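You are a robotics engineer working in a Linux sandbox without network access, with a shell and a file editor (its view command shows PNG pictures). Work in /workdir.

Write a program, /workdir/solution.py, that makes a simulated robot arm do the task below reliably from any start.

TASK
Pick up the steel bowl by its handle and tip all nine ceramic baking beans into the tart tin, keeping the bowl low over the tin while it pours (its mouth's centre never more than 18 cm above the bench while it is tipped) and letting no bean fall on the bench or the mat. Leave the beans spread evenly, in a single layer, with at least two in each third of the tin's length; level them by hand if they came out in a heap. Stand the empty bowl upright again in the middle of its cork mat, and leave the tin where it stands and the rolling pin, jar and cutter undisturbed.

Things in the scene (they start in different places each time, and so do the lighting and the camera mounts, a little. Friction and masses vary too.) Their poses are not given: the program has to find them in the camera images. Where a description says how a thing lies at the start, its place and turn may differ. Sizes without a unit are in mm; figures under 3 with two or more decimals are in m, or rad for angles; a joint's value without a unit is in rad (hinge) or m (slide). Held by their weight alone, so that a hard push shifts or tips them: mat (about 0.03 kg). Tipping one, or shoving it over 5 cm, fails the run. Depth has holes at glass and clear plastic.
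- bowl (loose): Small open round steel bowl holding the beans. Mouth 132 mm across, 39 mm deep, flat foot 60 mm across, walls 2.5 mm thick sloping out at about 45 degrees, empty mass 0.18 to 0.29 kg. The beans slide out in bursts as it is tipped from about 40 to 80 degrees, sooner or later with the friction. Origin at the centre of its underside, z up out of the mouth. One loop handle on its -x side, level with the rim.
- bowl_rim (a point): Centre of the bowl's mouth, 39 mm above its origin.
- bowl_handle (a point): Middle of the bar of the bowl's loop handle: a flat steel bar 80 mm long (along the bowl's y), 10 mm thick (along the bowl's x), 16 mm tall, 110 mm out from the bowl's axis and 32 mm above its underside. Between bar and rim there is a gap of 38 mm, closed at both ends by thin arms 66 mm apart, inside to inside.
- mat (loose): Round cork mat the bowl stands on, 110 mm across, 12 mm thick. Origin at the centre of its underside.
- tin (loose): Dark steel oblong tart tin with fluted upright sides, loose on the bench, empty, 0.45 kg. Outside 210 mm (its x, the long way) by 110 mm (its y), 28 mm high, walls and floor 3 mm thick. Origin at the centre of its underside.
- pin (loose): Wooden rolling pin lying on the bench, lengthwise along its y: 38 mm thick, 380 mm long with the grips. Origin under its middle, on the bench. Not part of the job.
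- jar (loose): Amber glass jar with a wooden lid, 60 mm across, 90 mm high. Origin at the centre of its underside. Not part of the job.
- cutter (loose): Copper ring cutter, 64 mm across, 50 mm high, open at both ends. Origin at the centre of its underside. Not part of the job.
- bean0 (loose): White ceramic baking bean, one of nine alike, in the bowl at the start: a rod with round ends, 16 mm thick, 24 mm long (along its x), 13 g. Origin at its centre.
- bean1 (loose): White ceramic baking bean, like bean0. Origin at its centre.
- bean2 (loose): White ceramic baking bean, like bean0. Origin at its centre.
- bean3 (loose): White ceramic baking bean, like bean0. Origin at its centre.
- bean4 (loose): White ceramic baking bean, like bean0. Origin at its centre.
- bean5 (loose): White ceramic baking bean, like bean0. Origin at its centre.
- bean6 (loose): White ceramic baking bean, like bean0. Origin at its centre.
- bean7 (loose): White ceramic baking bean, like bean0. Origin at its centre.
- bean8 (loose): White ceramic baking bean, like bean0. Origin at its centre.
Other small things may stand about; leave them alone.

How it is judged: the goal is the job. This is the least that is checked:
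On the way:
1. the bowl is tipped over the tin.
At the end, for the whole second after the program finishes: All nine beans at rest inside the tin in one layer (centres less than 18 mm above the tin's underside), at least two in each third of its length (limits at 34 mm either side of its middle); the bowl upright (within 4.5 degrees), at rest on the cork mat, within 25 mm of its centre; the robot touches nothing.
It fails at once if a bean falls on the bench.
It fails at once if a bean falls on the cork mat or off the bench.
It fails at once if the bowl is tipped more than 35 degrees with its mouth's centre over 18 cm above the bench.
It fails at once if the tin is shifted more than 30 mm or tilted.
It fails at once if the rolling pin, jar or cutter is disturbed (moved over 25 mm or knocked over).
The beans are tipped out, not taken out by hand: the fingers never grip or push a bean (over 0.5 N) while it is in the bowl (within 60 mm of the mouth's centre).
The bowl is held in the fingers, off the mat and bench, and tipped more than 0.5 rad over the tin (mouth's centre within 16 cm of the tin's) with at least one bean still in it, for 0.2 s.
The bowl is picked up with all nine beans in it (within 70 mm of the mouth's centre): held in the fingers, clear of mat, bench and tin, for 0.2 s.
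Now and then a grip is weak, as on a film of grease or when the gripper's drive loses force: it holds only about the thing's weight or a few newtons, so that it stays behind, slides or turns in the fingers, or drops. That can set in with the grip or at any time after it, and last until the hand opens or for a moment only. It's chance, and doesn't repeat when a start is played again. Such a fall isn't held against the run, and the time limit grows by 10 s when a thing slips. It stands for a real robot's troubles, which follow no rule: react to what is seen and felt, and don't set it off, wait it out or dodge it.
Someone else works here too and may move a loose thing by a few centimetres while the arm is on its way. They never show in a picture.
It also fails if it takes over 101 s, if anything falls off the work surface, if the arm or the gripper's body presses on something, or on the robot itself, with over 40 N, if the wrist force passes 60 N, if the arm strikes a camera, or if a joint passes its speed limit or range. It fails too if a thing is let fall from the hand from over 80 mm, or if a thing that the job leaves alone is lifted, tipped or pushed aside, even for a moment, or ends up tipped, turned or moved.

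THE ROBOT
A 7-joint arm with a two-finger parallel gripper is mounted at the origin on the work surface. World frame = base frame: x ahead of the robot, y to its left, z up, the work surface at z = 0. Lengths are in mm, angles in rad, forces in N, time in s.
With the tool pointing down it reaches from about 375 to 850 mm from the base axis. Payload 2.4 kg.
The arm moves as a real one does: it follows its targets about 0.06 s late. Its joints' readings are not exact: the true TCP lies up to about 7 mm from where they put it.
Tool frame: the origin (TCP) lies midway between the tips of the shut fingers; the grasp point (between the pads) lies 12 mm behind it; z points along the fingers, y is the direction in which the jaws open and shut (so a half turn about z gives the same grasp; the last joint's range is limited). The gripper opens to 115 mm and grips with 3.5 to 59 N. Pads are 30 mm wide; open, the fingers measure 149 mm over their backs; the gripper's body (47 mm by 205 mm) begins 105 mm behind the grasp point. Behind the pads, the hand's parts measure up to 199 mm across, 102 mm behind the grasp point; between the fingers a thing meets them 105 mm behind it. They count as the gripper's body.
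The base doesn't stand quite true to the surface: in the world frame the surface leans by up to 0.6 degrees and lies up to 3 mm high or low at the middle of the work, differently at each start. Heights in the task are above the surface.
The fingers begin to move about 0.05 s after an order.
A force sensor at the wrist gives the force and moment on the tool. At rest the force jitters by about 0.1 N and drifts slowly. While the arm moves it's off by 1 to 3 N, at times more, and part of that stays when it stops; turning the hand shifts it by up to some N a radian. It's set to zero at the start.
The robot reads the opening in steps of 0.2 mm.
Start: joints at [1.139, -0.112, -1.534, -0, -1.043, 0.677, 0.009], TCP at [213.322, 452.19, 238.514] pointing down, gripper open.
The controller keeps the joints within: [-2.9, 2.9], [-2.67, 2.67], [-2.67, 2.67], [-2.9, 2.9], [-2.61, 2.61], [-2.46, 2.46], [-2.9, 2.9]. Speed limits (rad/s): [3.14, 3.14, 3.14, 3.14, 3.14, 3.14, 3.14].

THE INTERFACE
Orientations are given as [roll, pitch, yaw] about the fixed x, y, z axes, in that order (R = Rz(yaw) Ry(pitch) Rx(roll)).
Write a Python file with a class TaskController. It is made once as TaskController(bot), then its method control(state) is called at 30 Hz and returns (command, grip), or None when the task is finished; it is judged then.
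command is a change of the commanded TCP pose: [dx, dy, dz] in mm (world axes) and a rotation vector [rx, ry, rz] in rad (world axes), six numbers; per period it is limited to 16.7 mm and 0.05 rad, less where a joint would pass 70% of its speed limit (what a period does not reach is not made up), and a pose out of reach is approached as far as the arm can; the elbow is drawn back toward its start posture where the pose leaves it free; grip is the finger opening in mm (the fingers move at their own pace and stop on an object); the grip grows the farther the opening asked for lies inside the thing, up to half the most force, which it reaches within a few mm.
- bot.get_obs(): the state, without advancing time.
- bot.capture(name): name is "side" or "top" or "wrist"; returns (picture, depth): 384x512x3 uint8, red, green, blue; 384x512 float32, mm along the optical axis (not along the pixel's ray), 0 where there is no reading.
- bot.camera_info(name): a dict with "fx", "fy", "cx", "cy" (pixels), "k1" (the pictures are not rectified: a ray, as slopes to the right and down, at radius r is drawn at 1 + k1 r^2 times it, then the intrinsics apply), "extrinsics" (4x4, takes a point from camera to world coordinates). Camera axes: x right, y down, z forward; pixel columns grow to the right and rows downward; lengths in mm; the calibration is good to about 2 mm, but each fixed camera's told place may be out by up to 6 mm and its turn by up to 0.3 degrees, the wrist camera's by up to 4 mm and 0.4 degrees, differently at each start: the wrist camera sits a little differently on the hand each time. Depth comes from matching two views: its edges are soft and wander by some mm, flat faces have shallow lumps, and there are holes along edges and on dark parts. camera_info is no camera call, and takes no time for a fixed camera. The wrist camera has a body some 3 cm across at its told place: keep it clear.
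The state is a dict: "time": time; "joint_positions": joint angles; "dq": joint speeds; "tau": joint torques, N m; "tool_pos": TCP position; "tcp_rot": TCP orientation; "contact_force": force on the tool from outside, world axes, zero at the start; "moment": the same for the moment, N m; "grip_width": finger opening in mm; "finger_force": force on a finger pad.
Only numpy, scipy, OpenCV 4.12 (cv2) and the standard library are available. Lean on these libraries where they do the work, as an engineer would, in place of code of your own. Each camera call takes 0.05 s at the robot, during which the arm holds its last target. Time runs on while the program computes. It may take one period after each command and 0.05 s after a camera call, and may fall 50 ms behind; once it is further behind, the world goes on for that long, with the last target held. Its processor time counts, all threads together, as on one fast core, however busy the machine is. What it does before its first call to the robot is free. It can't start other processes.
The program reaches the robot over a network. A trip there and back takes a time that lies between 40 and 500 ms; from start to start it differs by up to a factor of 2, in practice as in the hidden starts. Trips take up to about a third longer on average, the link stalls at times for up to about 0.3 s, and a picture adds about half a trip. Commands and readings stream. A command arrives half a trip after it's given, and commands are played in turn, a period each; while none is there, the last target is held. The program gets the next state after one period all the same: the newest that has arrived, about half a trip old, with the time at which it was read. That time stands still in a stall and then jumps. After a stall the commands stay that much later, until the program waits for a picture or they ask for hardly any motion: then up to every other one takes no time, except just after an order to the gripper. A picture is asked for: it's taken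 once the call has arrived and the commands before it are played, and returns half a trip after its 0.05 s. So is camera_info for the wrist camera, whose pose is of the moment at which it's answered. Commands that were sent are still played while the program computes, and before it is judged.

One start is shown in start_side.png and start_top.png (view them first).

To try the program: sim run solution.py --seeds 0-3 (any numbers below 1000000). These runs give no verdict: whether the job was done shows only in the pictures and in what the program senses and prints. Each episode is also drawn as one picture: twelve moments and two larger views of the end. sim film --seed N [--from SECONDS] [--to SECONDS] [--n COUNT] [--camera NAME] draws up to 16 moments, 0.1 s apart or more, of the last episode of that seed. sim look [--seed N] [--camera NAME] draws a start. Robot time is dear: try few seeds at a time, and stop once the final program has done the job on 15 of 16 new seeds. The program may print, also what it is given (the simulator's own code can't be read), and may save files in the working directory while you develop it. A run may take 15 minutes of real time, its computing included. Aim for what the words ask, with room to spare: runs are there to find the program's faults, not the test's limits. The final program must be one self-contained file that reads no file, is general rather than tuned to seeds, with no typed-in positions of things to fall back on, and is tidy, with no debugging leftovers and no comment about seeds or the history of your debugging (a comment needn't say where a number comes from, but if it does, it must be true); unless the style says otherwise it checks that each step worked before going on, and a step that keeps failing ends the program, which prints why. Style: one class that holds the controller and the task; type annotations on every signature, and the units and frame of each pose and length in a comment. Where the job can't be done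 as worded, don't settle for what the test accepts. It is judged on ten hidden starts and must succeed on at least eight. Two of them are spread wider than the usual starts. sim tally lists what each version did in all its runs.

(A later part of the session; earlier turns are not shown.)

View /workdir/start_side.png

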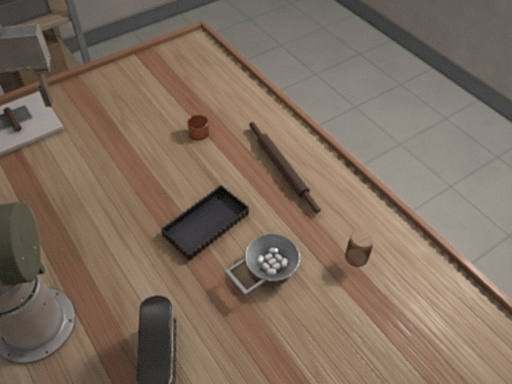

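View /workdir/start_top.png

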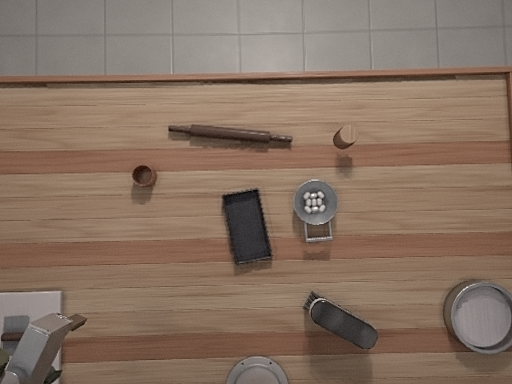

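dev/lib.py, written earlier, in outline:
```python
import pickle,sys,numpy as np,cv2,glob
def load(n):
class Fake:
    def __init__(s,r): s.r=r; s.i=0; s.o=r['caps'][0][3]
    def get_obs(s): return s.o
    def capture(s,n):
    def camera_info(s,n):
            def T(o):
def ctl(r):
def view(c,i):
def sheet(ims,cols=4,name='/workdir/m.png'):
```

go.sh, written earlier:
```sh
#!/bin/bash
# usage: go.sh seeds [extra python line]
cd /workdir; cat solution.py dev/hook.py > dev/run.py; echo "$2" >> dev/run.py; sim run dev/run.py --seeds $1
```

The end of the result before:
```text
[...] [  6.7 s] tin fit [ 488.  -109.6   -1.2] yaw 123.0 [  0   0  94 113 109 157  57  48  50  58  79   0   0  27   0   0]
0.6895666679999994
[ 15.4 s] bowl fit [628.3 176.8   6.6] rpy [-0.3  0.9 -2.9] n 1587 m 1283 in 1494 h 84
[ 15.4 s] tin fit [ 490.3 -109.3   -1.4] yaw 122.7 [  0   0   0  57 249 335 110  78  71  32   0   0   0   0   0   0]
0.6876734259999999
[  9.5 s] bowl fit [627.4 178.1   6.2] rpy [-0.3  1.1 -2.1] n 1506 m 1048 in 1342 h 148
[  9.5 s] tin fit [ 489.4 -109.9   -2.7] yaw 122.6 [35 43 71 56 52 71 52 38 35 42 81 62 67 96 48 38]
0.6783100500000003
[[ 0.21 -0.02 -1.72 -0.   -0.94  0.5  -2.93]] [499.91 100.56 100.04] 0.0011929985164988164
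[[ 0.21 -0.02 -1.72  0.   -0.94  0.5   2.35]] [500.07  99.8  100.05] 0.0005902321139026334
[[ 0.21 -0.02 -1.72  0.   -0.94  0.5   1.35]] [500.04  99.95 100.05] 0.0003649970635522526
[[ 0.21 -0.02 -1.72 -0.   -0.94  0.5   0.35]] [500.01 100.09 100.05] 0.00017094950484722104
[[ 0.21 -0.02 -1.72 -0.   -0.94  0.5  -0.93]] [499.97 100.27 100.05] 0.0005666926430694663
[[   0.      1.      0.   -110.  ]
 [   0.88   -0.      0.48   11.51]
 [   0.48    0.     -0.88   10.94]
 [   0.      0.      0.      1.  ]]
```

```bash
cd /workdir/dev; env | grep -i thread; OMP_NUM_THREADS=1 OPENBLAS_NUM_THREADS=1 python3 -m cProfile -s cumtime t0.py | grep -v "^\[\[" | grep -E "solution|least_sq|svd|filter2D|unique|^[0-9]" | head -50
```

```bash
cd /workdir; ./go.sh 1
```

```text
1.3190142460000003 2138
1.414200999
0.3167250209999999
0.35253768500000016
0.3329725969999999
        5    0.025    0.005    1.600    0.320 solution.py:331(_fit_bowl)
       14    0.000    0.000    1.570    0.112 solution.py:280(_robust_fit)
       32    0.004    0.000    1.568    0.049 least_squares.py:266(least_squares)
        1    0.004    0.004    1.318    1.318 solution.py:411(_survey)
     1002    0.002    0.000    1.279    0.001 least_squares.py:262(__call__)
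      826    0.010    0.000    1.214    0.001 solution.py:345(residuals)
      832    0.301    0.000    1.021    0.001 solution.py:316(_bowl_distance)
        1    0.000    0.000    0.902    0.902 solution.py:1(<module>)
      952    0.066    0.000    0.563    0.001 solution.py:310(_handle_distance)
     2126    0.117    0.000    0.503    0.000 solution.py:119(_box_distance)
        5    0.142    0.028    0.372    0.074 solution.py:237(_look)
7164/6432    0.005    0.000    0.316    0.000 {built-in method builtins.hasattr}
        2    0.024    0.012    0.315    0.157 solution.py:287(_search)
       37    0.252    0.007    0.252    0.007 {filter2D}
        4    0.013    0.003    0.148    0.037 solution.py:362(_fit_tin)
       15    0.021    0.001    0.119    0.008 solution.py:143(_inverse)
     1400    0.078    0.000    0.112    0.000 solution.py:82(_pose)
      836    0.035    0.000    0.105    0.000 solution.py:340(placed)
     1154    0.101    0.000    0.101    0.000 solution.py:97(_local)
        1    0.014    0.014    0.095    0.095 solution.py:458(_plan)
       85    0.074    0.001    0.074    0.001 solution.py:102(_world)
      180    0.001    0.000    0.064    0.000 solution.py:376(residuals)
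       91    0.036    0.000    0.055    0.001 solution.py:132(_forward)
      130    0.033    0.000    0.048    0.000 _decomp_svd.py:16(svd)
      120    0.001    0.000    0.032    0.000 solution.py:353(<lambda>)
        1    0.000    0.000    0.032    0.032 _arraysetops_impl.py:145(unique)
        1    0.001    0.001    0.032    0.032 _arraysetops_impl.py:348(_unique1d)
      324    0.007    0.000    0.028    0.000 least_squares.py:234(loss_function)
        5    0.010    0.002    0.022    0.004 solution.py:263(_fit_bench)
74093/72779    0.019    0.000    0.019    0.000 {built-in method builtins.len}
      324    0.018    0.000    0.018    0.000 least_squares.py:204(cauchy)
      191    0.003    0.000    0.018    0.000 solution.py:373(placed)
       36    0.000    0.000    0.018    0.000 solution.py:414(<lambda>)
        1    0.000    0.000    0.014    0.014 _svds.py:1(<module>)
2607/2544    0.007    0.000    0.010    0.000 {built-in method __new__ of type object at 0x7f2790fd9c40}
        1    0.000    0.000    0.010    0.010 _decomp_svd.py:1(<module>)
       80    0.003    0.000    0.010    0.000 solution.py:441(_pour_pose)
       16    0.002    0.000    0.007    0.000 solution.py:452(_carry_path)
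        1    0.000    0.000    0.006    0.006 _svdp.py:1(<module>)
        5    0.002    0.000    0.004    0.001 solution.py:325(_off_hand)
       32    0.001    0.000    0.003    0.000 least_squares.py:137(check_x_scale)
       32    0.000    0.000    0.003    0.000 least_squares.py:102(prepare_bounds)
        9    0.000    0.000    0.003    0.000 solution.py:125(_tool_pose)
        1    0.000    0.000    0.002    0.002 least_squares.py:1(<module>)
       17    0.000    0.000    0.002    0.000 solution.py:435(_grasp)
```

```text
seed 1: ran (36.85 s, 0.97 s of it while the program computed)
  peaks (forces smoothed over 0.04 s; joint_speed as a share of its limit): {'wrist_N': 7.71, 'joint_speed': 0.35}
  printed:
    REC /workdir/data/r1755177.pkl
    [  0.3 s] bowl fit [627.6 188.   10.2] rpy [ 1.9 -2.5 -1.2] n 1772 m 1124 in 1484 h 118
    [  0.3 s] bowl fit [637.5 175.5   5.6] rpy [-4.4 -3.1 -6.3] n 1559 m 838 in 1214 h 137
    [  0.3 s] tin fit [ 492.4 -111.    -2.2] yaw 122.4 [ 22  34 106  80  60 106  35  17  23  28 120  79  83 117  30  24]
    [  0.3 s] plan {'side': -1.0, 'flip': -1.0, 'lean': 0.45, 'heading': 0.0} cost [1.66 1.68 2.15 2.37] {'joint': 1.48, 'reach': 2.03, 'base': 2.34, 'wrist': 2.43, 'hand': 1.31, 'bowl': 2.18}
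    [  3.0 s] bowl fit [627.2 173.2   9.5] rpy [-0.4  0.6 -2.4] n 1561 m 1189 in 1373 h 170
    [  3.0 s] shift top [ -0.4 -14.8  -0.6]
    [  3.0 s] shift side [-10.3  -2.3   3.9]
    [  4.6 s] bowl fit [627.  171.4  10.3] rpy [-0.4 -0.4 -4.1] n 1520 m 1074 in 1242 h 217
    [  7.8 s] bowl fit [622.8 158.8  44.2] rpy [ -1.4  -3.4 -13.3] n 1610 m 1277 in 1163 h 340
    [ 12.1 s] tin fit [ 475.5 -124.    -0.7] yaw 101.3 [ 28  13  30  64 293 222  36  23  22  38  67  53  65  75  46  31]
    [ 12.1 s] mat fit [627.  190.6] was [627.  171.4] n 976 in 0.96
    [ 12.1 s] bowl fit [ 566.6 -227.1   37.9] rpy [-6.000e-01 -1.000e-01 -1.481e+02] n 1615 m 1276 in 1151 h 330
    [ 14.6 s] pour
    [ 21.9 s] bowl fit [ 482.7 -144.1  112.6] rpy [  91.4   -8.5 -164.8] n 1544 m 1475 in 1148 h 279
    [ 25.3 s] mat fit [625.6 192.5] was [627.  190.6] n 870 in 0.97
    [ 25.3 s] bowl fit [ 489.7 -176.5   26.5] rpy [ 1.000e-01  5.000e+00 -1.627e+02] n 1522 m 1270 in 1193 h 243
    [ 33.2 s] bowl fit [627.6 190.7   8.5] rpy [-0.   0.8 -1. ] n 1647 m 1643 in 1422 h 205
    [ 35.5 s] tin fit [ 468.3 -121.5   -3.6] yaw 100.8 [18 39 47 39 35 50 38 22 22 30 48 42 40 53 30 24]
seed 1 drawn, picture: /workdir/pics/film_2_1.png
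1 run
```

View /workdir/pics/film_2_1.png

```bash
cd /workdir/dev; cat > show.py <<'E'
from lib import *
r=load(sys.argv[1]);w=sys.argv[2] if len(sys.argv)>2 else 'wrist'
sheet([pic(c) for c in r['caps'] if c[0] in w][:16])
E
cat > sig.py <<'E'
from lib import *
from scipy.spatial.transform import Rotation as R
r=load(sys.argv[1]);a,b,k=float(sys.argv[2]),float(sys.argv[3]),int(sys.argv[4])
for s,T,g in r['log'][::k]:
    if a<=s['time']<=b:
        M=R.from_euler('xyz',s['tcp_rot']).as_matrix()
        print('%.2f'%s['time'],s['tool_pos'].round(1),'e',(s['tool_pos']-T[:3,3]).round(1),'F',s['contact_force'].round(1),'Mt',(M.T@s['moment']).round(2),'g %.0f w %.1f ff %.1f'%(g,s['grip_width'],s['finger_force']))
E
python3 show.py r1755177; python3 sig.py r1755177 4.5 32 7
```

View /workdir/m.png

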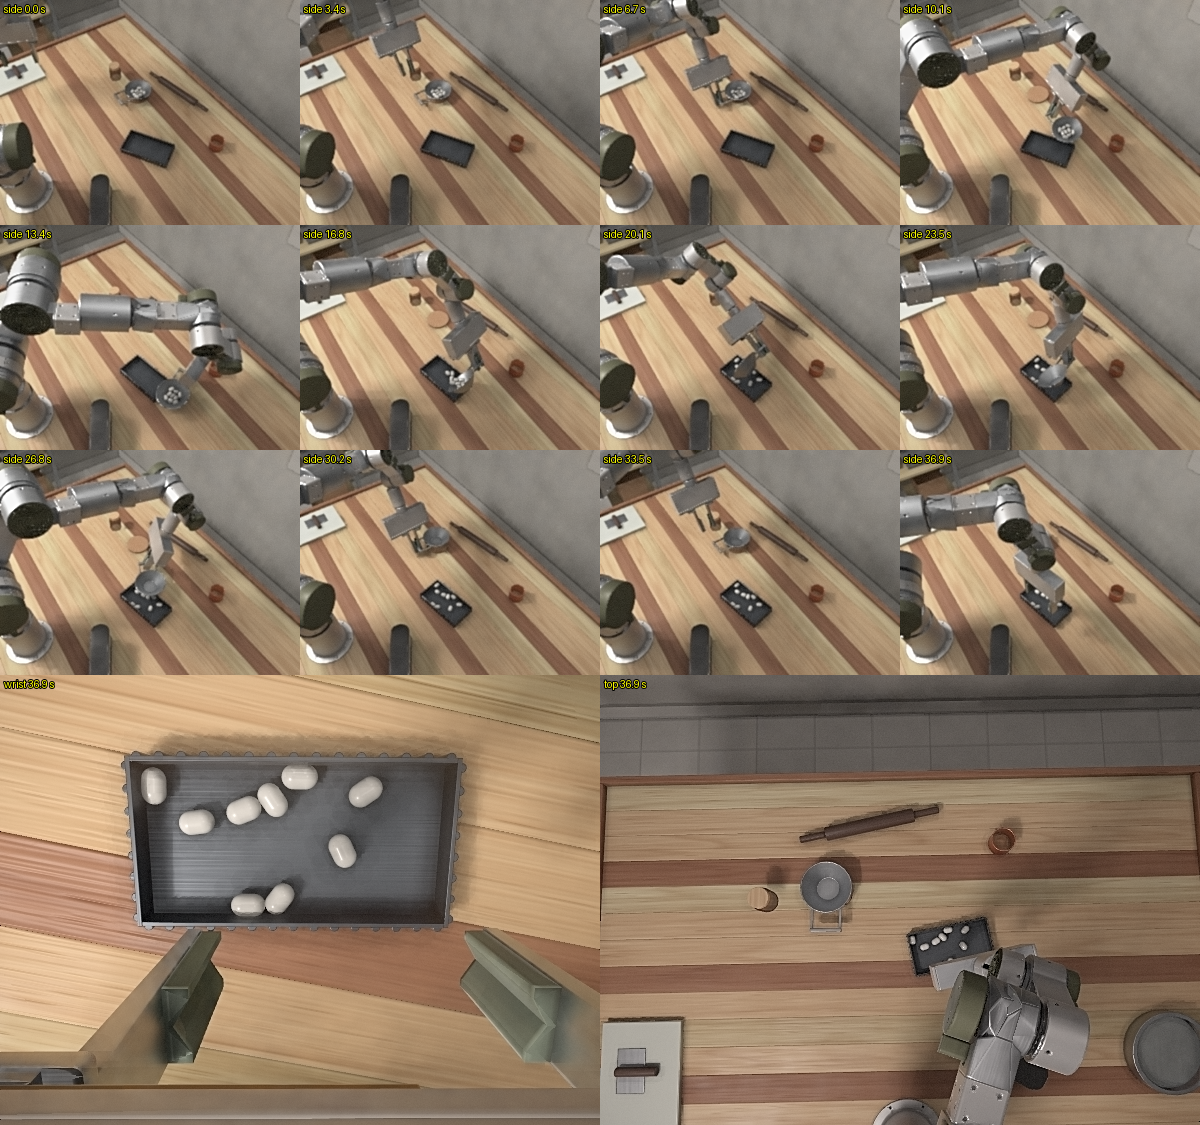

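```text
4.88 [518.5 192.3  73.3] e [0.4 2.6 5.2] F [0.7 2.  0.5] Mt [-0.01 -0.5  -0.01] g 31 w 31.0 ff 0.0
5.14 [518.9 190.1  65.9] e [ 1.3  6.7 12.5] F [1.3 2.  1. ] Mt [-0.   -0.5  -0.01] g 31 w 31.0 ff 0.0
5.38 [517.5 182.3  49.7] e [ 0.4  5.4 11.3] F [ 0.6  1.8 -0.3] Mt [-0.02 -0.51 -0.01] g 31 w 31.0 ff 0.0
5.61 [517.2 176.4  36. ] e [ 0.6  5.6 11.9] F [0.5 2.5 0.5] Mt [-0.03 -0.5  -0.01] g 31 w 31.0 ff 0.0
5.83 [516.3 170.2  22.3] e [-0.2  1.2  2.3] F [ 0.8  1.8 -0. ] Mt [-0.03 -0.51 -0.01] g 31 w 31.0 ff 0.0
6.07 [516.9 169.4  19.7] e [ 0.4  0.4 -0.2] F [0.9 2.1 0.7] Mt [-0.02 -0.51 -0.  ] g 0 w 31.0 ff 0.0
6.31 [517.5 170.2  19.4] e [ 1.   1.2 -0.6] F [ 1.3  4.3 -1.3] Mt [-0.06 -0.74  0.07] g 0 w 9.8 ff 29.4
6.53 [516.9 169.4  19.4] e [ 0.4  0.4 -1.1] F [ 0.4  2.3 -0. ] Mt [-0.18 -0.59 -0.05] g 0 w 9.8 ff 29.3
6.78 [516.9 169.5  19.4] e [ 0.4  0.5 -8.1] F [ 0.7  2.2 -0. ] Mt [-0.11 -0.56 -0.05] g 0 w 9.8 ff 29.3
7.01 [513.8 167.1  24.4] e [ -2.7  -1.9 -16. ] F [-0.2  1.6 -4.2] Mt [-0.45 -0.86 -0.16] g 0 w 9.8 ff 29.8
7.24 [517.2 169.   41.6] e [ 0.6 -0.  -5.8] F [ 0.7  1.7 -3.3] Mt [-0.3  -0.85 -0.15] g 0 w 9.8 ff 29.8
7.47 [516.9 168.7  47.5] e [ 0.4 -0.3 -0.4] F [ 0.5  1.9 -3.1] Mt [-0.35 -0.85 -0.15] g 0 w 9.8 ff 29.8
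7.97 [516.9 168.8  47.7] e [0.1 0.3 0.2] F [ 1.1  1.9 -3.2] Mt [-0.35 -0.88 -0.18] g 0 w 9.8 ff 29.8
8.20 [516.8 171.2  49.5] e [-1.1  7.2  2.4] F [ 0.5  3.1 -4.2] Mt [-0.39 -0.97 -0.19] g 0 w 9.8 ff 29.9
8.44 [518.6 164.4  49.1] e [-2.3 13.2  2.2] F [ 0.2  2.  -3.9] Mt [-0.33 -0.85 -0.17] g 0 w 9.8 ff 29.8
8.67 [522.2 149.8  47.2] e [-2.1 13.1  0.3] F [ 0.1  1.6 -4. ] Mt [-0.25 -0.81 -0.15] g 0 w 9.8 ff 29.8
8.91 [526.  134.5  47. ] e [-5.9 15.6  0.1] F [-0.8  0.6 -4.6] Mt [-0.27 -0.82 -0.14] g 0 w 9.8 ff 29.8
9.13 [532.3 116.   47.3] e [-12.1  18.9   0.3] F [-0.6  0.8 -3. ] Mt [-0.27 -0.8  -0.15] g 0 w 9.8 ff 29.8
9.38 [545.5  92.8  46.9] e [-12.2  18.5  -0. ] F [-1.2 -0.8 -3.8] Mt [-0.23 -0.81 -0.14] g 0 w 9.8 ff 29.8
9.61 [558.7  69.5  46.6] e [-13.5  22.7  -0.3] F [-1.7  0.4 -3.4] Mt [-0.25 -0.82 -0.14] g 0 w 9.8 ff 29.8
9.84 [573.2  41.1  46.4] e [-14.4  25.5  -0.5] F [-1.3 -0.6 -2.6] Mt [-0.24 -0.82 -0.14] g 0 w 9.8 ff 29.8
10.07 [588.4   9.6  46.1] e [-14.4  25.4  -0.8] F [-1.1 -0.2 -3.4] Mt [-0.21 -0.81 -0.15] g 0 w 9.8 ff 29.8
10.30 [603.5 -20.8  45.7] e [-11.8  27.7  -1.2] F [ 0.  -0.5 -3.4] Mt [-0.36 -0.96 -0.21] g 0 w 9.8 ff 29.9
10.54 [615.2 -54.8  45.5] e [-9.9 27.2 -1.4] F [-2.6 -0.3 -4.5] Mt [-0.31 -0.91 -0.2 ] g 0 w 9.8 ff 29.8
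10.78 [624.7 -88.3  45.4] e [-10.2  27.3  -1.5] F [-3.6  1.6 -3.4] Mt [-0.29 -0.87 -0.2 ] g 0 w 9.8 ff 29.8
11.00 [ 633.8 -120.7   45.2] e [-10.1  25.6  -1.8] F [-3.2 -0.3 -3.2] Mt [-0.28 -0.88 -0.2 ] g 0 w 9.8 ff 29.8
11.24 [ 641.6 -152.4   44.7] e [-5.9  6.4 -2.2] F [-4.   0.7 -3.4] Mt [-0.08 -0.89 -0.19] g 0 w 9.8 ff 29.8
11.47 [ 646.7 -158.9   46.6] e [-0.9  0.4 -0.4] F [-3.6  0.4 -3.5] Mt [-0.17 -0.83 -0.18] g 0 w 9.8 ff 29.8
12.37 [ 647.6 -158.7   46.5] e [ 2.4  2.3 -0.1] F [-4.   0.6 -3.7] Mt [-0.17 -0.83 -0.18] g 0 w 9.8 ff 29.8
12.61 [ 645.5 -159.9   48.1] e [11.7 16.5  2.1] F [-3.9  2.5 -2.7] Mt [-0.24 -0.66 -0.15] g 0 w 9.8 ff 29.8
12.84 [ 632.4 -180.4   46.9] e [15.  18.3  1.7] F [-3.8  1.7 -3.1] Mt [-0.17 -0.8  -0.18] g 0 w 9.8 ff 29.8
13.07 [ 616.4 -203.6   46.7] e [11.5 13.3  1.7] F [-4.2  1.5 -3.4] Mt [-0.16 -0.82 -0.19] g 0 w 9.8 ff 29.8
13.31 [ 604.3 -221.2   46.3] e [ 1.7  2.2 -0.2] F [-3.9  2.2 -4.2] Mt [-0.13 -0.79 -0.2 ] g 0 w 9.8 ff 29.8
13.54 [ 602.7 -228.    49.7] e [-0.4 -2.4  1.5] F [-4.4  2.5 -3.4] Mt [-0.27 -0.46 -0.14] g 0 w 9.8 ff 29.8
13.78 [ 602.  -228.4   52. ] e [-1.3 -1.6  2.2] F [-3.9  2.1 -3.7] Mt [-0.29 -0.25 -0.11] g 0 w 9.8 ff 29.8
14.00 [ 600.8 -228.6   53.2] e [-2.5 -1.7  2.2] F [-4.3  2.4 -3.7] Mt [-0.33  0.04 -0.06] g 0 w 9.8 ff 29.8
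14.24 [ 600.4 -228.1   54.3] e [-2.8 -1.8  2.6] F [-4.6  2.9 -3.2] Mt [-0.38  0.34 -0.02] g 0 w 9.8 ff 29.8
14.47 [ 600.4 -226.2   54.5] e [-2.8 -0.1  2.6] F [-5.   4.4 -4.5] Mt [-0.43  0.61  0.03] g 0 w 9.8 ff 29.8
14.70 [ 602.8 -227.3   54.5] e [-0.4 -1.2  2.6] F [-4.4  3.4 -4. ] Mt [-0.38  0.59  0.03] g 0 w 9.8 ff 29.7
14.94 [ 605.1 -227.    54.8] e [ 2.  -1.1  2.8] F [-4.9  3.1 -4.3] Mt [-0.43  0.56  0.  ] g 0 w 9.8 ff 29.8
15.18 [ 603.9 -226.    51.9] e [ 1.1 -1.4 -0.2] F [-4.6  3.1 -4.5] Mt [-0.44  0.61  0.03] g 0 w 9.8 ff 29.8
15.41 [ 602.4 -223.7   50.4] e [ 0.4 -3.8 -1.9] F [-4.3  3.2 -4. ] Mt [-0.42  0.67  0.03] g 0 w 9.8 ff 29.8
15.64 [ 602.4 -218.8   52.6] e [ 1.6 -4.6 -0.5] F [-5.   3.  -4.6] Mt [-0.44  0.72  0.05] g 0 w 9.8 ff 29.7
15.85 [ 601.5 -215.4   53.7] e [ 1.9 -7.  -1. ] F [-5.   3.7 -3.5] Mt [-0.36  0.82  0.06] g 0 w 9.8 ff 29.7
16.10 [ 600.5 -208.6   55.3] e [ 2.  -6.1 -1.2] F [-4.9  2.9 -4.2] Mt [-0.43  0.83  0.05] g 0 w 9.8 ff 29.5
16.33 [ 599.3 -202.7   57. ] e [ 2.  -6.2 -1.3] F [-4.5  3.4 -3.9] Mt [-0.43  0.9   0.06] g 0 w 9.8 ff 29.5
16.57 [ 598.  -196.6   58.8] e [ 2.  -6.1 -1.2] F [-4.6  3.8 -4.3] Mt [-0.44  0.96  0.07] g 0 w 9.8 ff 29.5
16.80 [ 597.1 -190.8   60.5] e [ 2.2 -6.3 -1.2] F [-4.6  3.5 -4.1] Mt [-0.43  1.    0.07] g 0 w 9.8 ff 29.5
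17.03 [ 596.7 -184.5   62.1] e [ 3.1 -6.1 -1.2] F [-4.2  3.5 -3.8] Mt [-0.41  1.04  0.07] g 0 w 9.8 ff 29.5
17.27 [ 595.3 -178.2   64.8] e [ 2.9 -6.  -0.2] F [-4.8  3.3 -3.9] Mt [-0.37  1.07  0.06] g 0 w 9.8 ff 29.5
17.50 [ 594.8 -172.2   68. ] e [ 3.7 -6.3  1.4] F [-4.3  3.7 -3.7] Mt [-0.36  1.06  0.05] g 0 w 9.8 ff 29.5
17.74 [ 592.1 -166.    67.6] e [ 2.3 -6.3 -0.6] F [-4.7  4.7 -3.7] Mt [-0.36  1.14  0.06] g 0 w 9.8 ff 29.5
17.98 [ 590.7 -159.7   68.8] e [ 2.2 -6.3 -1. ] F [-4.8  3.9 -3.6] Mt [-0.36  1.19  0.05] g 0 w 9.8 ff 29.5
18.21 [ 589.4 -153.4   70.2] e [ 2.1 -6.4 -1.1] F [-4.5  3.9 -3.7] Mt [-0.37  1.23  0.06] g 0 w 9.8 ff 29.5
18.44 [ 588.1 -147.    71.7] e [ 2.1 -6.4 -1. ] F [-4.8  4.  -3.5] Mt [-0.36  1.28  0.06] g 0 w 9.8 ff 29.5
18.68 [ 586.8 -140.6   73.2] e [ 2.1 -6.5 -1. ] F [-4.3  3.3 -3.9] Mt [-0.37  1.32  0.08] g 0 w 9.8 ff 29.5
18.91 [ 585.4 -134.2   74.5] e [ 2.  -6.6 -1.1] F [-4.4  3.5 -4. ] Mt [-0.37  1.36  0.09] g 0 w 9.8 ff 29.5
19.13 [ 583.3 -128.3   75.2] e [ 0.9 -5.8 -1.7] F [-4.8  3.4 -4.1] Mt [-0.38  1.41  0.09] g 0 w 9.8 ff 29.5
19.37 [ 581.1 -123.4   75.7] e [-0.9 -3.  -2.5] F [-4.6  3.7 -4.5] Mt [-0.35  1.47  0.1 ] g 0 w 9.8 ff 29.5
19.61 [ 582.3 -120.6   78.4] e [ 0.6 -1.6 -1.1] F [-4.9  3.9 -4.1] Mt [-0.38  1.48  0.1 ] g 0 w 9.8 ff 29.5
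19.83 [ 582.3 -119.1   79.8] e [ 0.9 -1.6 -1. ] F [-4.4  3.8 -4.3] Mt [-0.37  1.51  0.1 ] g 0 w 9.8 ff 29.5
20.07 [ 582.1 -117.5   81.1] e [ 1.  -1.5 -0.8] F [-5.2  3.9 -4.4] Mt [-0.37  1.54  0.11] g 0 w 9.8 ff 29.5
20.31 [ 581.8 -116.    82.3] e [ 1.  -1.5 -0.7] F [-4.7  4.1 -4.9] Mt [-0.38  1.58  0.11] g 0 w 9.8 ff 29.5
20.54 [ 581.5 -114.5   83.4] e [ 1.1 -1.5 -0.7] F [-4.3  4.1 -4. ] Mt [-0.37  1.61  0.12] g 0 w 9.8 ff 29.5
20.77 [ 581.2 -113.    84.5] e [ 1.1 -1.6 -0.6] F [-4.8  4.1 -4.4] Mt [-0.36  1.64  0.13] g 0 w 9.8 ff 29.5
21.01 [ 580.9 -111.4   85.5] e [ 1.1 -1.6 -0.6] F [-4.4  4.5 -4.5] Mt [-0.38  1.68  0.12] g 0 w 9.8 ff 29.5
21.23 [ 580.6 -109.8   86.4] e [ 1.  -1.4 -0.4] F [-4.9  4.1 -4.9] Mt [-0.36  1.7   0.13] g 0 w 9.8 ff 29.5
21.48 [ 580.2 -108.4   86.9] e [ 0.7 -0.3 -0.1] F [-4.7  4.3 -4.7] Mt [-0.37  1.73  0.13] g 0 w 9.8 ff 29.5
21.97 [ 580.  -108.3   87.9] e [-0.1 -0.2  0.5] F [-4.7  4.3 -4.7] Mt [-0.35  1.73  0.13] g 0 w 9.8 ff 29.5
22.21 [ 580.  -108.3   87.9] e [-0.3  2.1  2.1] F [-4.5  4.2 -4.7] Mt [-0.38  1.73  0.14] g 0 w 9.8 ff 29.5
22.43 [ 580.4 -109.4   85.8] e [-1.2  8.9  6.2] F [-4.7  4.3 -4.3] Mt [-0.33  1.69  0.12] g 0 w 9.8 ff 29.5
22.68 [ 581.5 -119.1   81.4] e [-1.7  7.4 10.5] F [-4.1  3.7 -3.5] Mt [-0.38  1.47  0.1 ] g 0 w 9.8 ff 29.5
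22.91 [ 578.9 -129.2   70.7] e [-5.6  3.6  9.8] F [-4.2  4.1 -3.7] Mt [-0.37  1.24  0.07] g 0 w 9.8 ff 29.5
23.14 [ 577.1 -135.3   59. ] e [-8.2  1.5  5.5] F [-4.5  3.6 -3.7] Mt [-0.39  0.9   0.04] g 0 w 9.8 ff 29.5
23.38 [ 578.4 -136.8   53.3] e [-7.2  1.7  2.5] F [-5.2  4.1 -2.6] Mt [-0.31  0.7   0.01] g 0 w 9.8 ff 29.5
23.61 [ 579.1 -138.4   52.1] e [-6.3 -0.8  3.4] F [-4.7  2.7 -2.3] Mt [-0.25  0.19 -0.05] g 0 w 9.8 ff 29.6
23.84 [ 581.  -137.6   49.8] e [-3.8 -3.1  3.6] F [-4.3  1.9 -2.2] Mt [-0.2  -0.22 -0.1 ] g 0 w 9.8 ff 29.6
24.07 [ 579.9 -135.2   45.4] e [-4.4 -3.3  0.9] F [-4.2  1.7 -2.4] Mt [-0.14 -0.58 -0.13] g 0 w 9.8 ff 29.6
24.31 [ 579.7 -132.5   42.4] e [-4.6 -0.8 -2. ] F [-3.9  1.1 -2.8] Mt [-0.08 -0.76 -0.15] g 0 w 9.8 ff 29.6
24.54 [ 582.5 -130.5   45. ] e [-1.7  1.2  0.6] F [-3.9  1.6 -2.9] Mt [-0.09 -0.74 -0.15] g 0 w 9.8 ff 29.6
25.46 [ 584.2 -131.8   44.5] e [ 0.3 -0.6 -0.6] F [-4.1  1.8 -2.4] Mt [-0.08 -0.73 -0.15] g 0 w 9.8 ff 29.6
25.69 [ 584.  -131.7   44.7] e [-0.1 -3.7  1.5] F [-4.1  2.2 -2.5] Mt [-0.06 -0.71 -0.15] g 0 w 9.8 ff 29.6
25.93 [ 583.7 -129.2   42. ] e [  2.1 -27.4   1.7] F [-3.9  0.8 -1.8] Mt [-0.07 -0.83 -0.15] g 0 w 9.8 ff 29.6
26.16 [583.3 -95.7  37.6] e [  6.7 -36.5  -2.5] F [-3.2  0.2 -2.9] Mt [-0.25 -0.82 -0.16] g 0 w 9.8 ff 29.6
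26.39 [578.6 -53.8  38.3] e [  7.3 -37.6  -1.8] F [-4.4 -0.3 -3.2] Mt [-0.17 -0.79 -0.14] g 0 w 9.8 ff 29.6
26.62 [573.5 -11.   38.2] e [  9.9 -32.6  -1.8] F [-3.3  0.8 -3.5] Mt [-0.25 -0.74 -0.13] g 0 w 9.8 ff 29.6
26.80 [567.4  19.5  38.1] e [ 14.7 -32.9  -2. ] F [-3.7 -0.1 -1.7] Mt [-0.28 -0.72 -0.12] g 0 w 9.8 ff 29.6
27.09 [559.3  40.4  37.4] e [ 18.1 -41.9  -2.7] F [-2.4 -6.8 -2.3] Mt [ 0.53 -1.03 -0.12] g 0 w 9.8 ff 29.6
27.32 [546.6  74.4  37.6] e [ 15.8 -34.5  -2.4] F [-1.8 -1.3 -1.7] Mt [-0.17 -0.73 -0.1 ] g 0 w 9.8 ff 29.6
27.56 [534.5 103.3  38.1] e [ 11.9 -23.7  -2. ] F [-0.8 -0.2 -2.1] Mt [-0.29 -0.74 -0.1 ] g 0 w 9.8 ff 29.6
27.79 [525.6 123.4  38.2] e [ 10.6 -19.2  -1.9] F [-2.  -0.3 -1.3] Mt [-0.29 -0.72 -0.09] g 0 w 9.8 ff 29.6
28.02 [517.8 139.1  38.2] e [  9.2 -18.2  -1.8] F [-0.4  0.8 -2.2] Mt [-0.28 -0.72 -0.1 ] g 0 w 9.8 ff 29.6
28.26 [510.4 154.8  38.4] e [  1.3 -12.3  -1.6] F [-0.7 -0.1 -2.1] Mt [-0.32 -0.71 -0.09] g 0 w 9.8 ff 29.6
28.49 [507.6 165.7  38.8] e [-5.7 -8.6 -1.3] F [ 1.2  0.8 -1.8] Mt [-0.32 -0.74 -0.09] g 0 w 9.8 ff 29.6
28.73 [510.7 172.2  38.9] e [-6.9 -8.9 -1.2] F [-0.1  1.2 -1.8] Mt [-0.29 -0.73 -0.1 ] g 0 w 9.8 ff 29.6
28.96 [514.8 179.1  39.1] e [-5.1 -5.6 -1. ] F [ 0.6  1.1 -2. ] Mt [-0.3  -0.75 -0.11] g 0 w 9.8 ff 29.6
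29.18 [517.3 183.9  39.5] e [-2.8 -1.2 -0.6] F [-0.2  2.1 -2. ] Mt [-0.34 -0.75 -0.12] g 0 w 9.8 ff 29.6
29.43 [519.7 184.   39.2] e [-0.4 -1.   1.5] F [ 0.4  1.9 -2. ] Mt [-0.31 -0.72 -0.1 ] g 0 w 9.8 ff 29.6
29.66 [520.9 184.8  37.5] e [ 0.9 -0.3  8.8] F [ 1.   2.  -2.1] Mt [-0.33 -0.7  -0.11] g 0 w 9.8 ff 29.6
29.89 [520.2 184.9  27.5] e [ 0.2 -0.2  3.2] F [ 1.   2.1 -2.6] Mt [-0.36 -0.74 -0.11] g 0 w 9.8 ff 29.7
30.12 [520.4 184.7  23.7] e [ 0.3 -0.4 -0.4] F [ 0.6  2.1 -1.8] Mt [-0.31 -0.73 -0.11] g 0 w 9.8 ff 29.6
30.36 [520.4 184.7  23.4] e [ 0.4 -0.4  0.5] F [ 0.6  2.2 -2. ] Mt [-0.32 -0.73 -0.11] g 0 w 9.8 ff 29.6
30.59 [520.3 184.6  22.1] e [ 0.3 -0.5  1.7] F [ 0.9  2.1 -2.1] Mt [-0.32 -0.74 -0.11] g 0 w 9.8 ff 29.6
30.82 [520.4 184.8  19.4] e [ 0.4 -0.3  1.5] F [ 0.7  1.7 -2. ] Mt [-0.32 -0.74 -0.11] g 0 w 9.8 ff 29.6
31.06 [520.3 184.5  17.2] e [ 0.3 -0.6  0.1] F [ 0.3  2.  -1. ] Mt [-0.3  -0.65 -0.08] g 0 w 9.8 ff 29.5
31.29 [520.4 184.5  16.8] e [ 0.3 -0.6 -0.3] F [-0.1  1.9 -0. ] Mt [-0.32 -0.56 -0.06] g 31 w 9.8 ff 29.5
31.52 [520.8 184.8  16.8] e [ 0.8 -0.3 -0.4] F [0.6 2.1 0.4] Mt [-0.09 -0.5  -0.01] g 31 w 27.0 ff 0.0
31.76 [520.8 184.7  16.8] e [ 0.9 -1.9 -3.7] F [0.6 2.1 0.7] Mt [-0.08 -0.47 -0.01] g 31 w 31.0 ff 0.0
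31.98 [519.5 185.2  17.4] e [  0.7 -13.7 -29.2] F [ 0.8  2.1 -0.8] Mt [-0.04 -0.52 -0.01] g 31 w 31.0 ff 0.0
```

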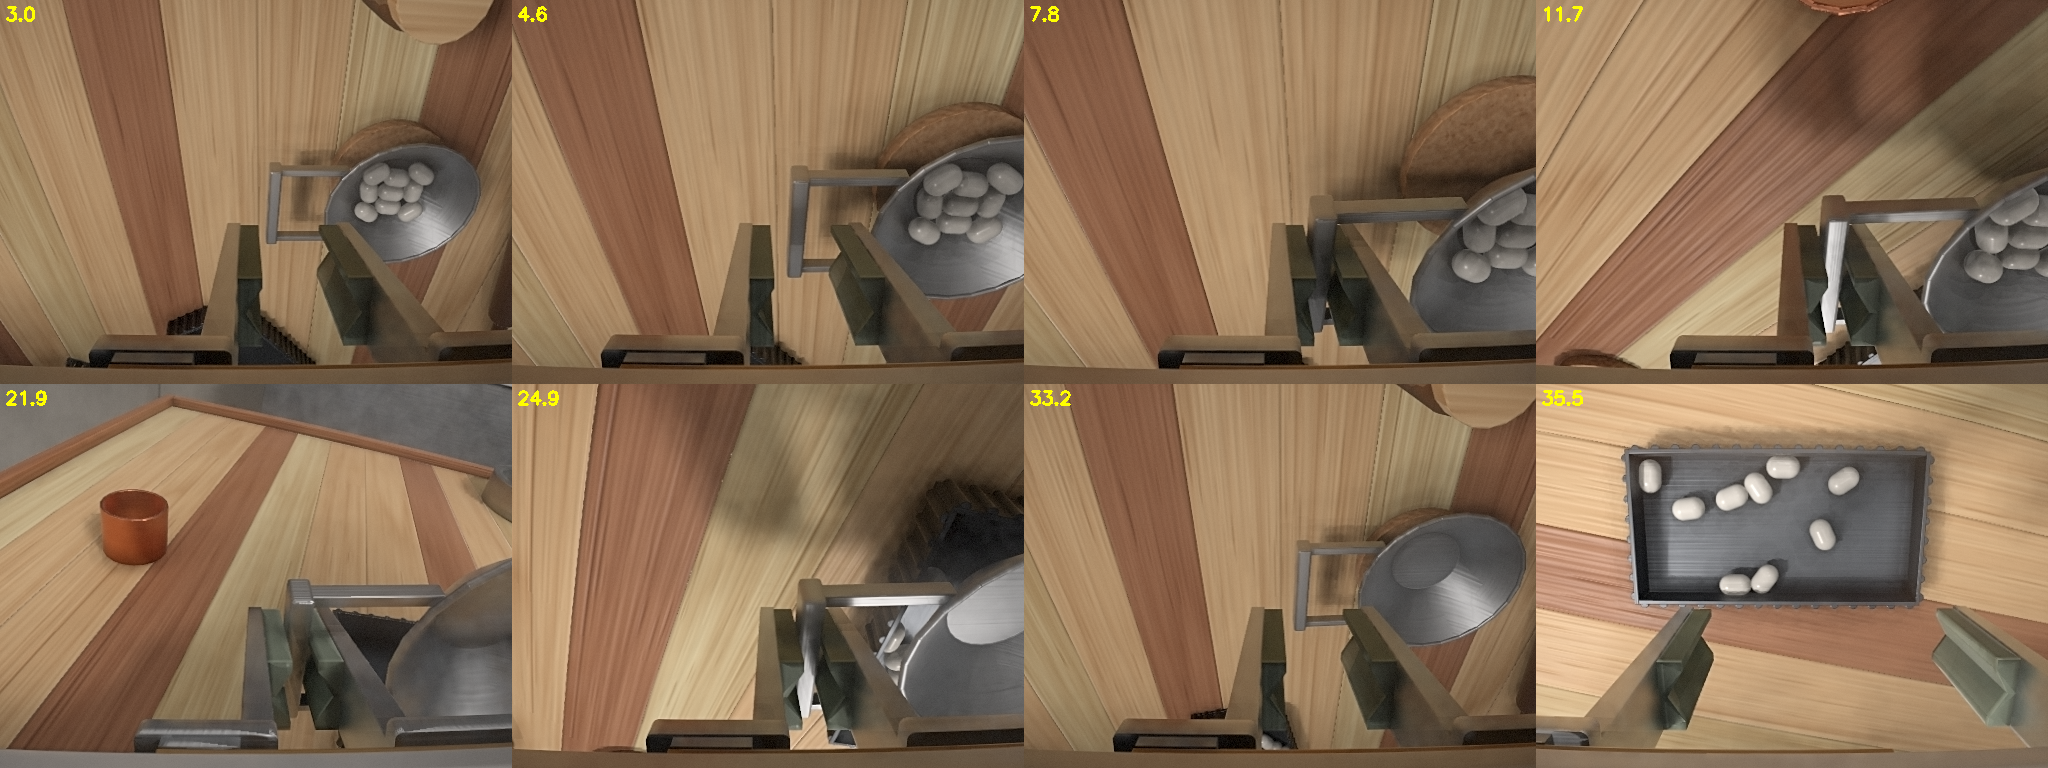

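```bash
cd /workdir; sim film --seed 1 --from 9.6 --to 11.8 --n 12 --camera side; cd dev; cat > t1.py <<'E'
from lib import *
r=load('r1755177');c=ctl(r);ims=[]
B=c._pose([627.5,177,8],np.radians(-2.5))
for i,cap in enumerate(r['caps']):
    if cap[0]!='wrist' or cap[3]['time']>30: continue
    v=view(c,i)
    g=B if i<4 else c._tool_pose()@np.linalg.inv(c._grasp(-1,-1,.45))
    p=c._fit_bowl(v,g)
    L=c._local(p,v['points']);k=(np.linalg.norm(L-[-20,0,25],axis=1)<145)&(v['heights']>16)&v['sharp']&c._off_hand(v['points']);L=L[k]
    a=np.full((700,660,3),255,np.uint8);d=c._bowl_distance(L)
    col=cv2.applyColorMap(np.clip(d*50,0,255).astype(np.uint8)[:,None],cv2.COLORMAP_JET)[:,0]
    a[np.clip(230-L[:,1]*3,0,699).astype(int),np.clip(420+L[:,0]*3,0,659).astype(int)]=col
    a[np.clip(670-L[:,2]*4,0,699).astype(int),np.clip(np.hypot(L[:,0],L[:,1])*4,0,659).astype(int)]=col
    ims.append(a)
sheet(ims,3)
E
python3 t1.py
```

View /workdir/m.png

```text
picture: /workdir/pics/part_0_1.png
[  3.0 s] bowl fit [627.3 172.8   9.5] rpy [-0.4  0.6 -2.5] n 1561 m 1189 in 1373 h 170
[  4.6 s] bowl fit [627.2 171.   10.3] rpy [-0.4 -0.4 -4.2] n 1520 m 1074 in 1242 h 217
[  7.8 s] bowl fit [622.9 158.6  44.3] rpy [ -1.2  -3.5 -13.3] n 1609 m 1288 in 1164 h 331
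[ 11.7 s] bowl fit [ 566.3 -227.8   37.5] rpy [  -0.1   -0.1 -147.5] n 1640 m 1268 in 1146 h 333
[ 21.9 s] bowl fit [ 482.3 -144.2  112.2] rpy [  91.4   -8.4 -164.9] n 1536 m 1476 in 1140 h 288
[ 24.9 s] bowl fit [ 489.6 -176.1   26.6] rpy [   0.4    5.  -159.7] n 1523 m 1276 in 1203 h 246
```

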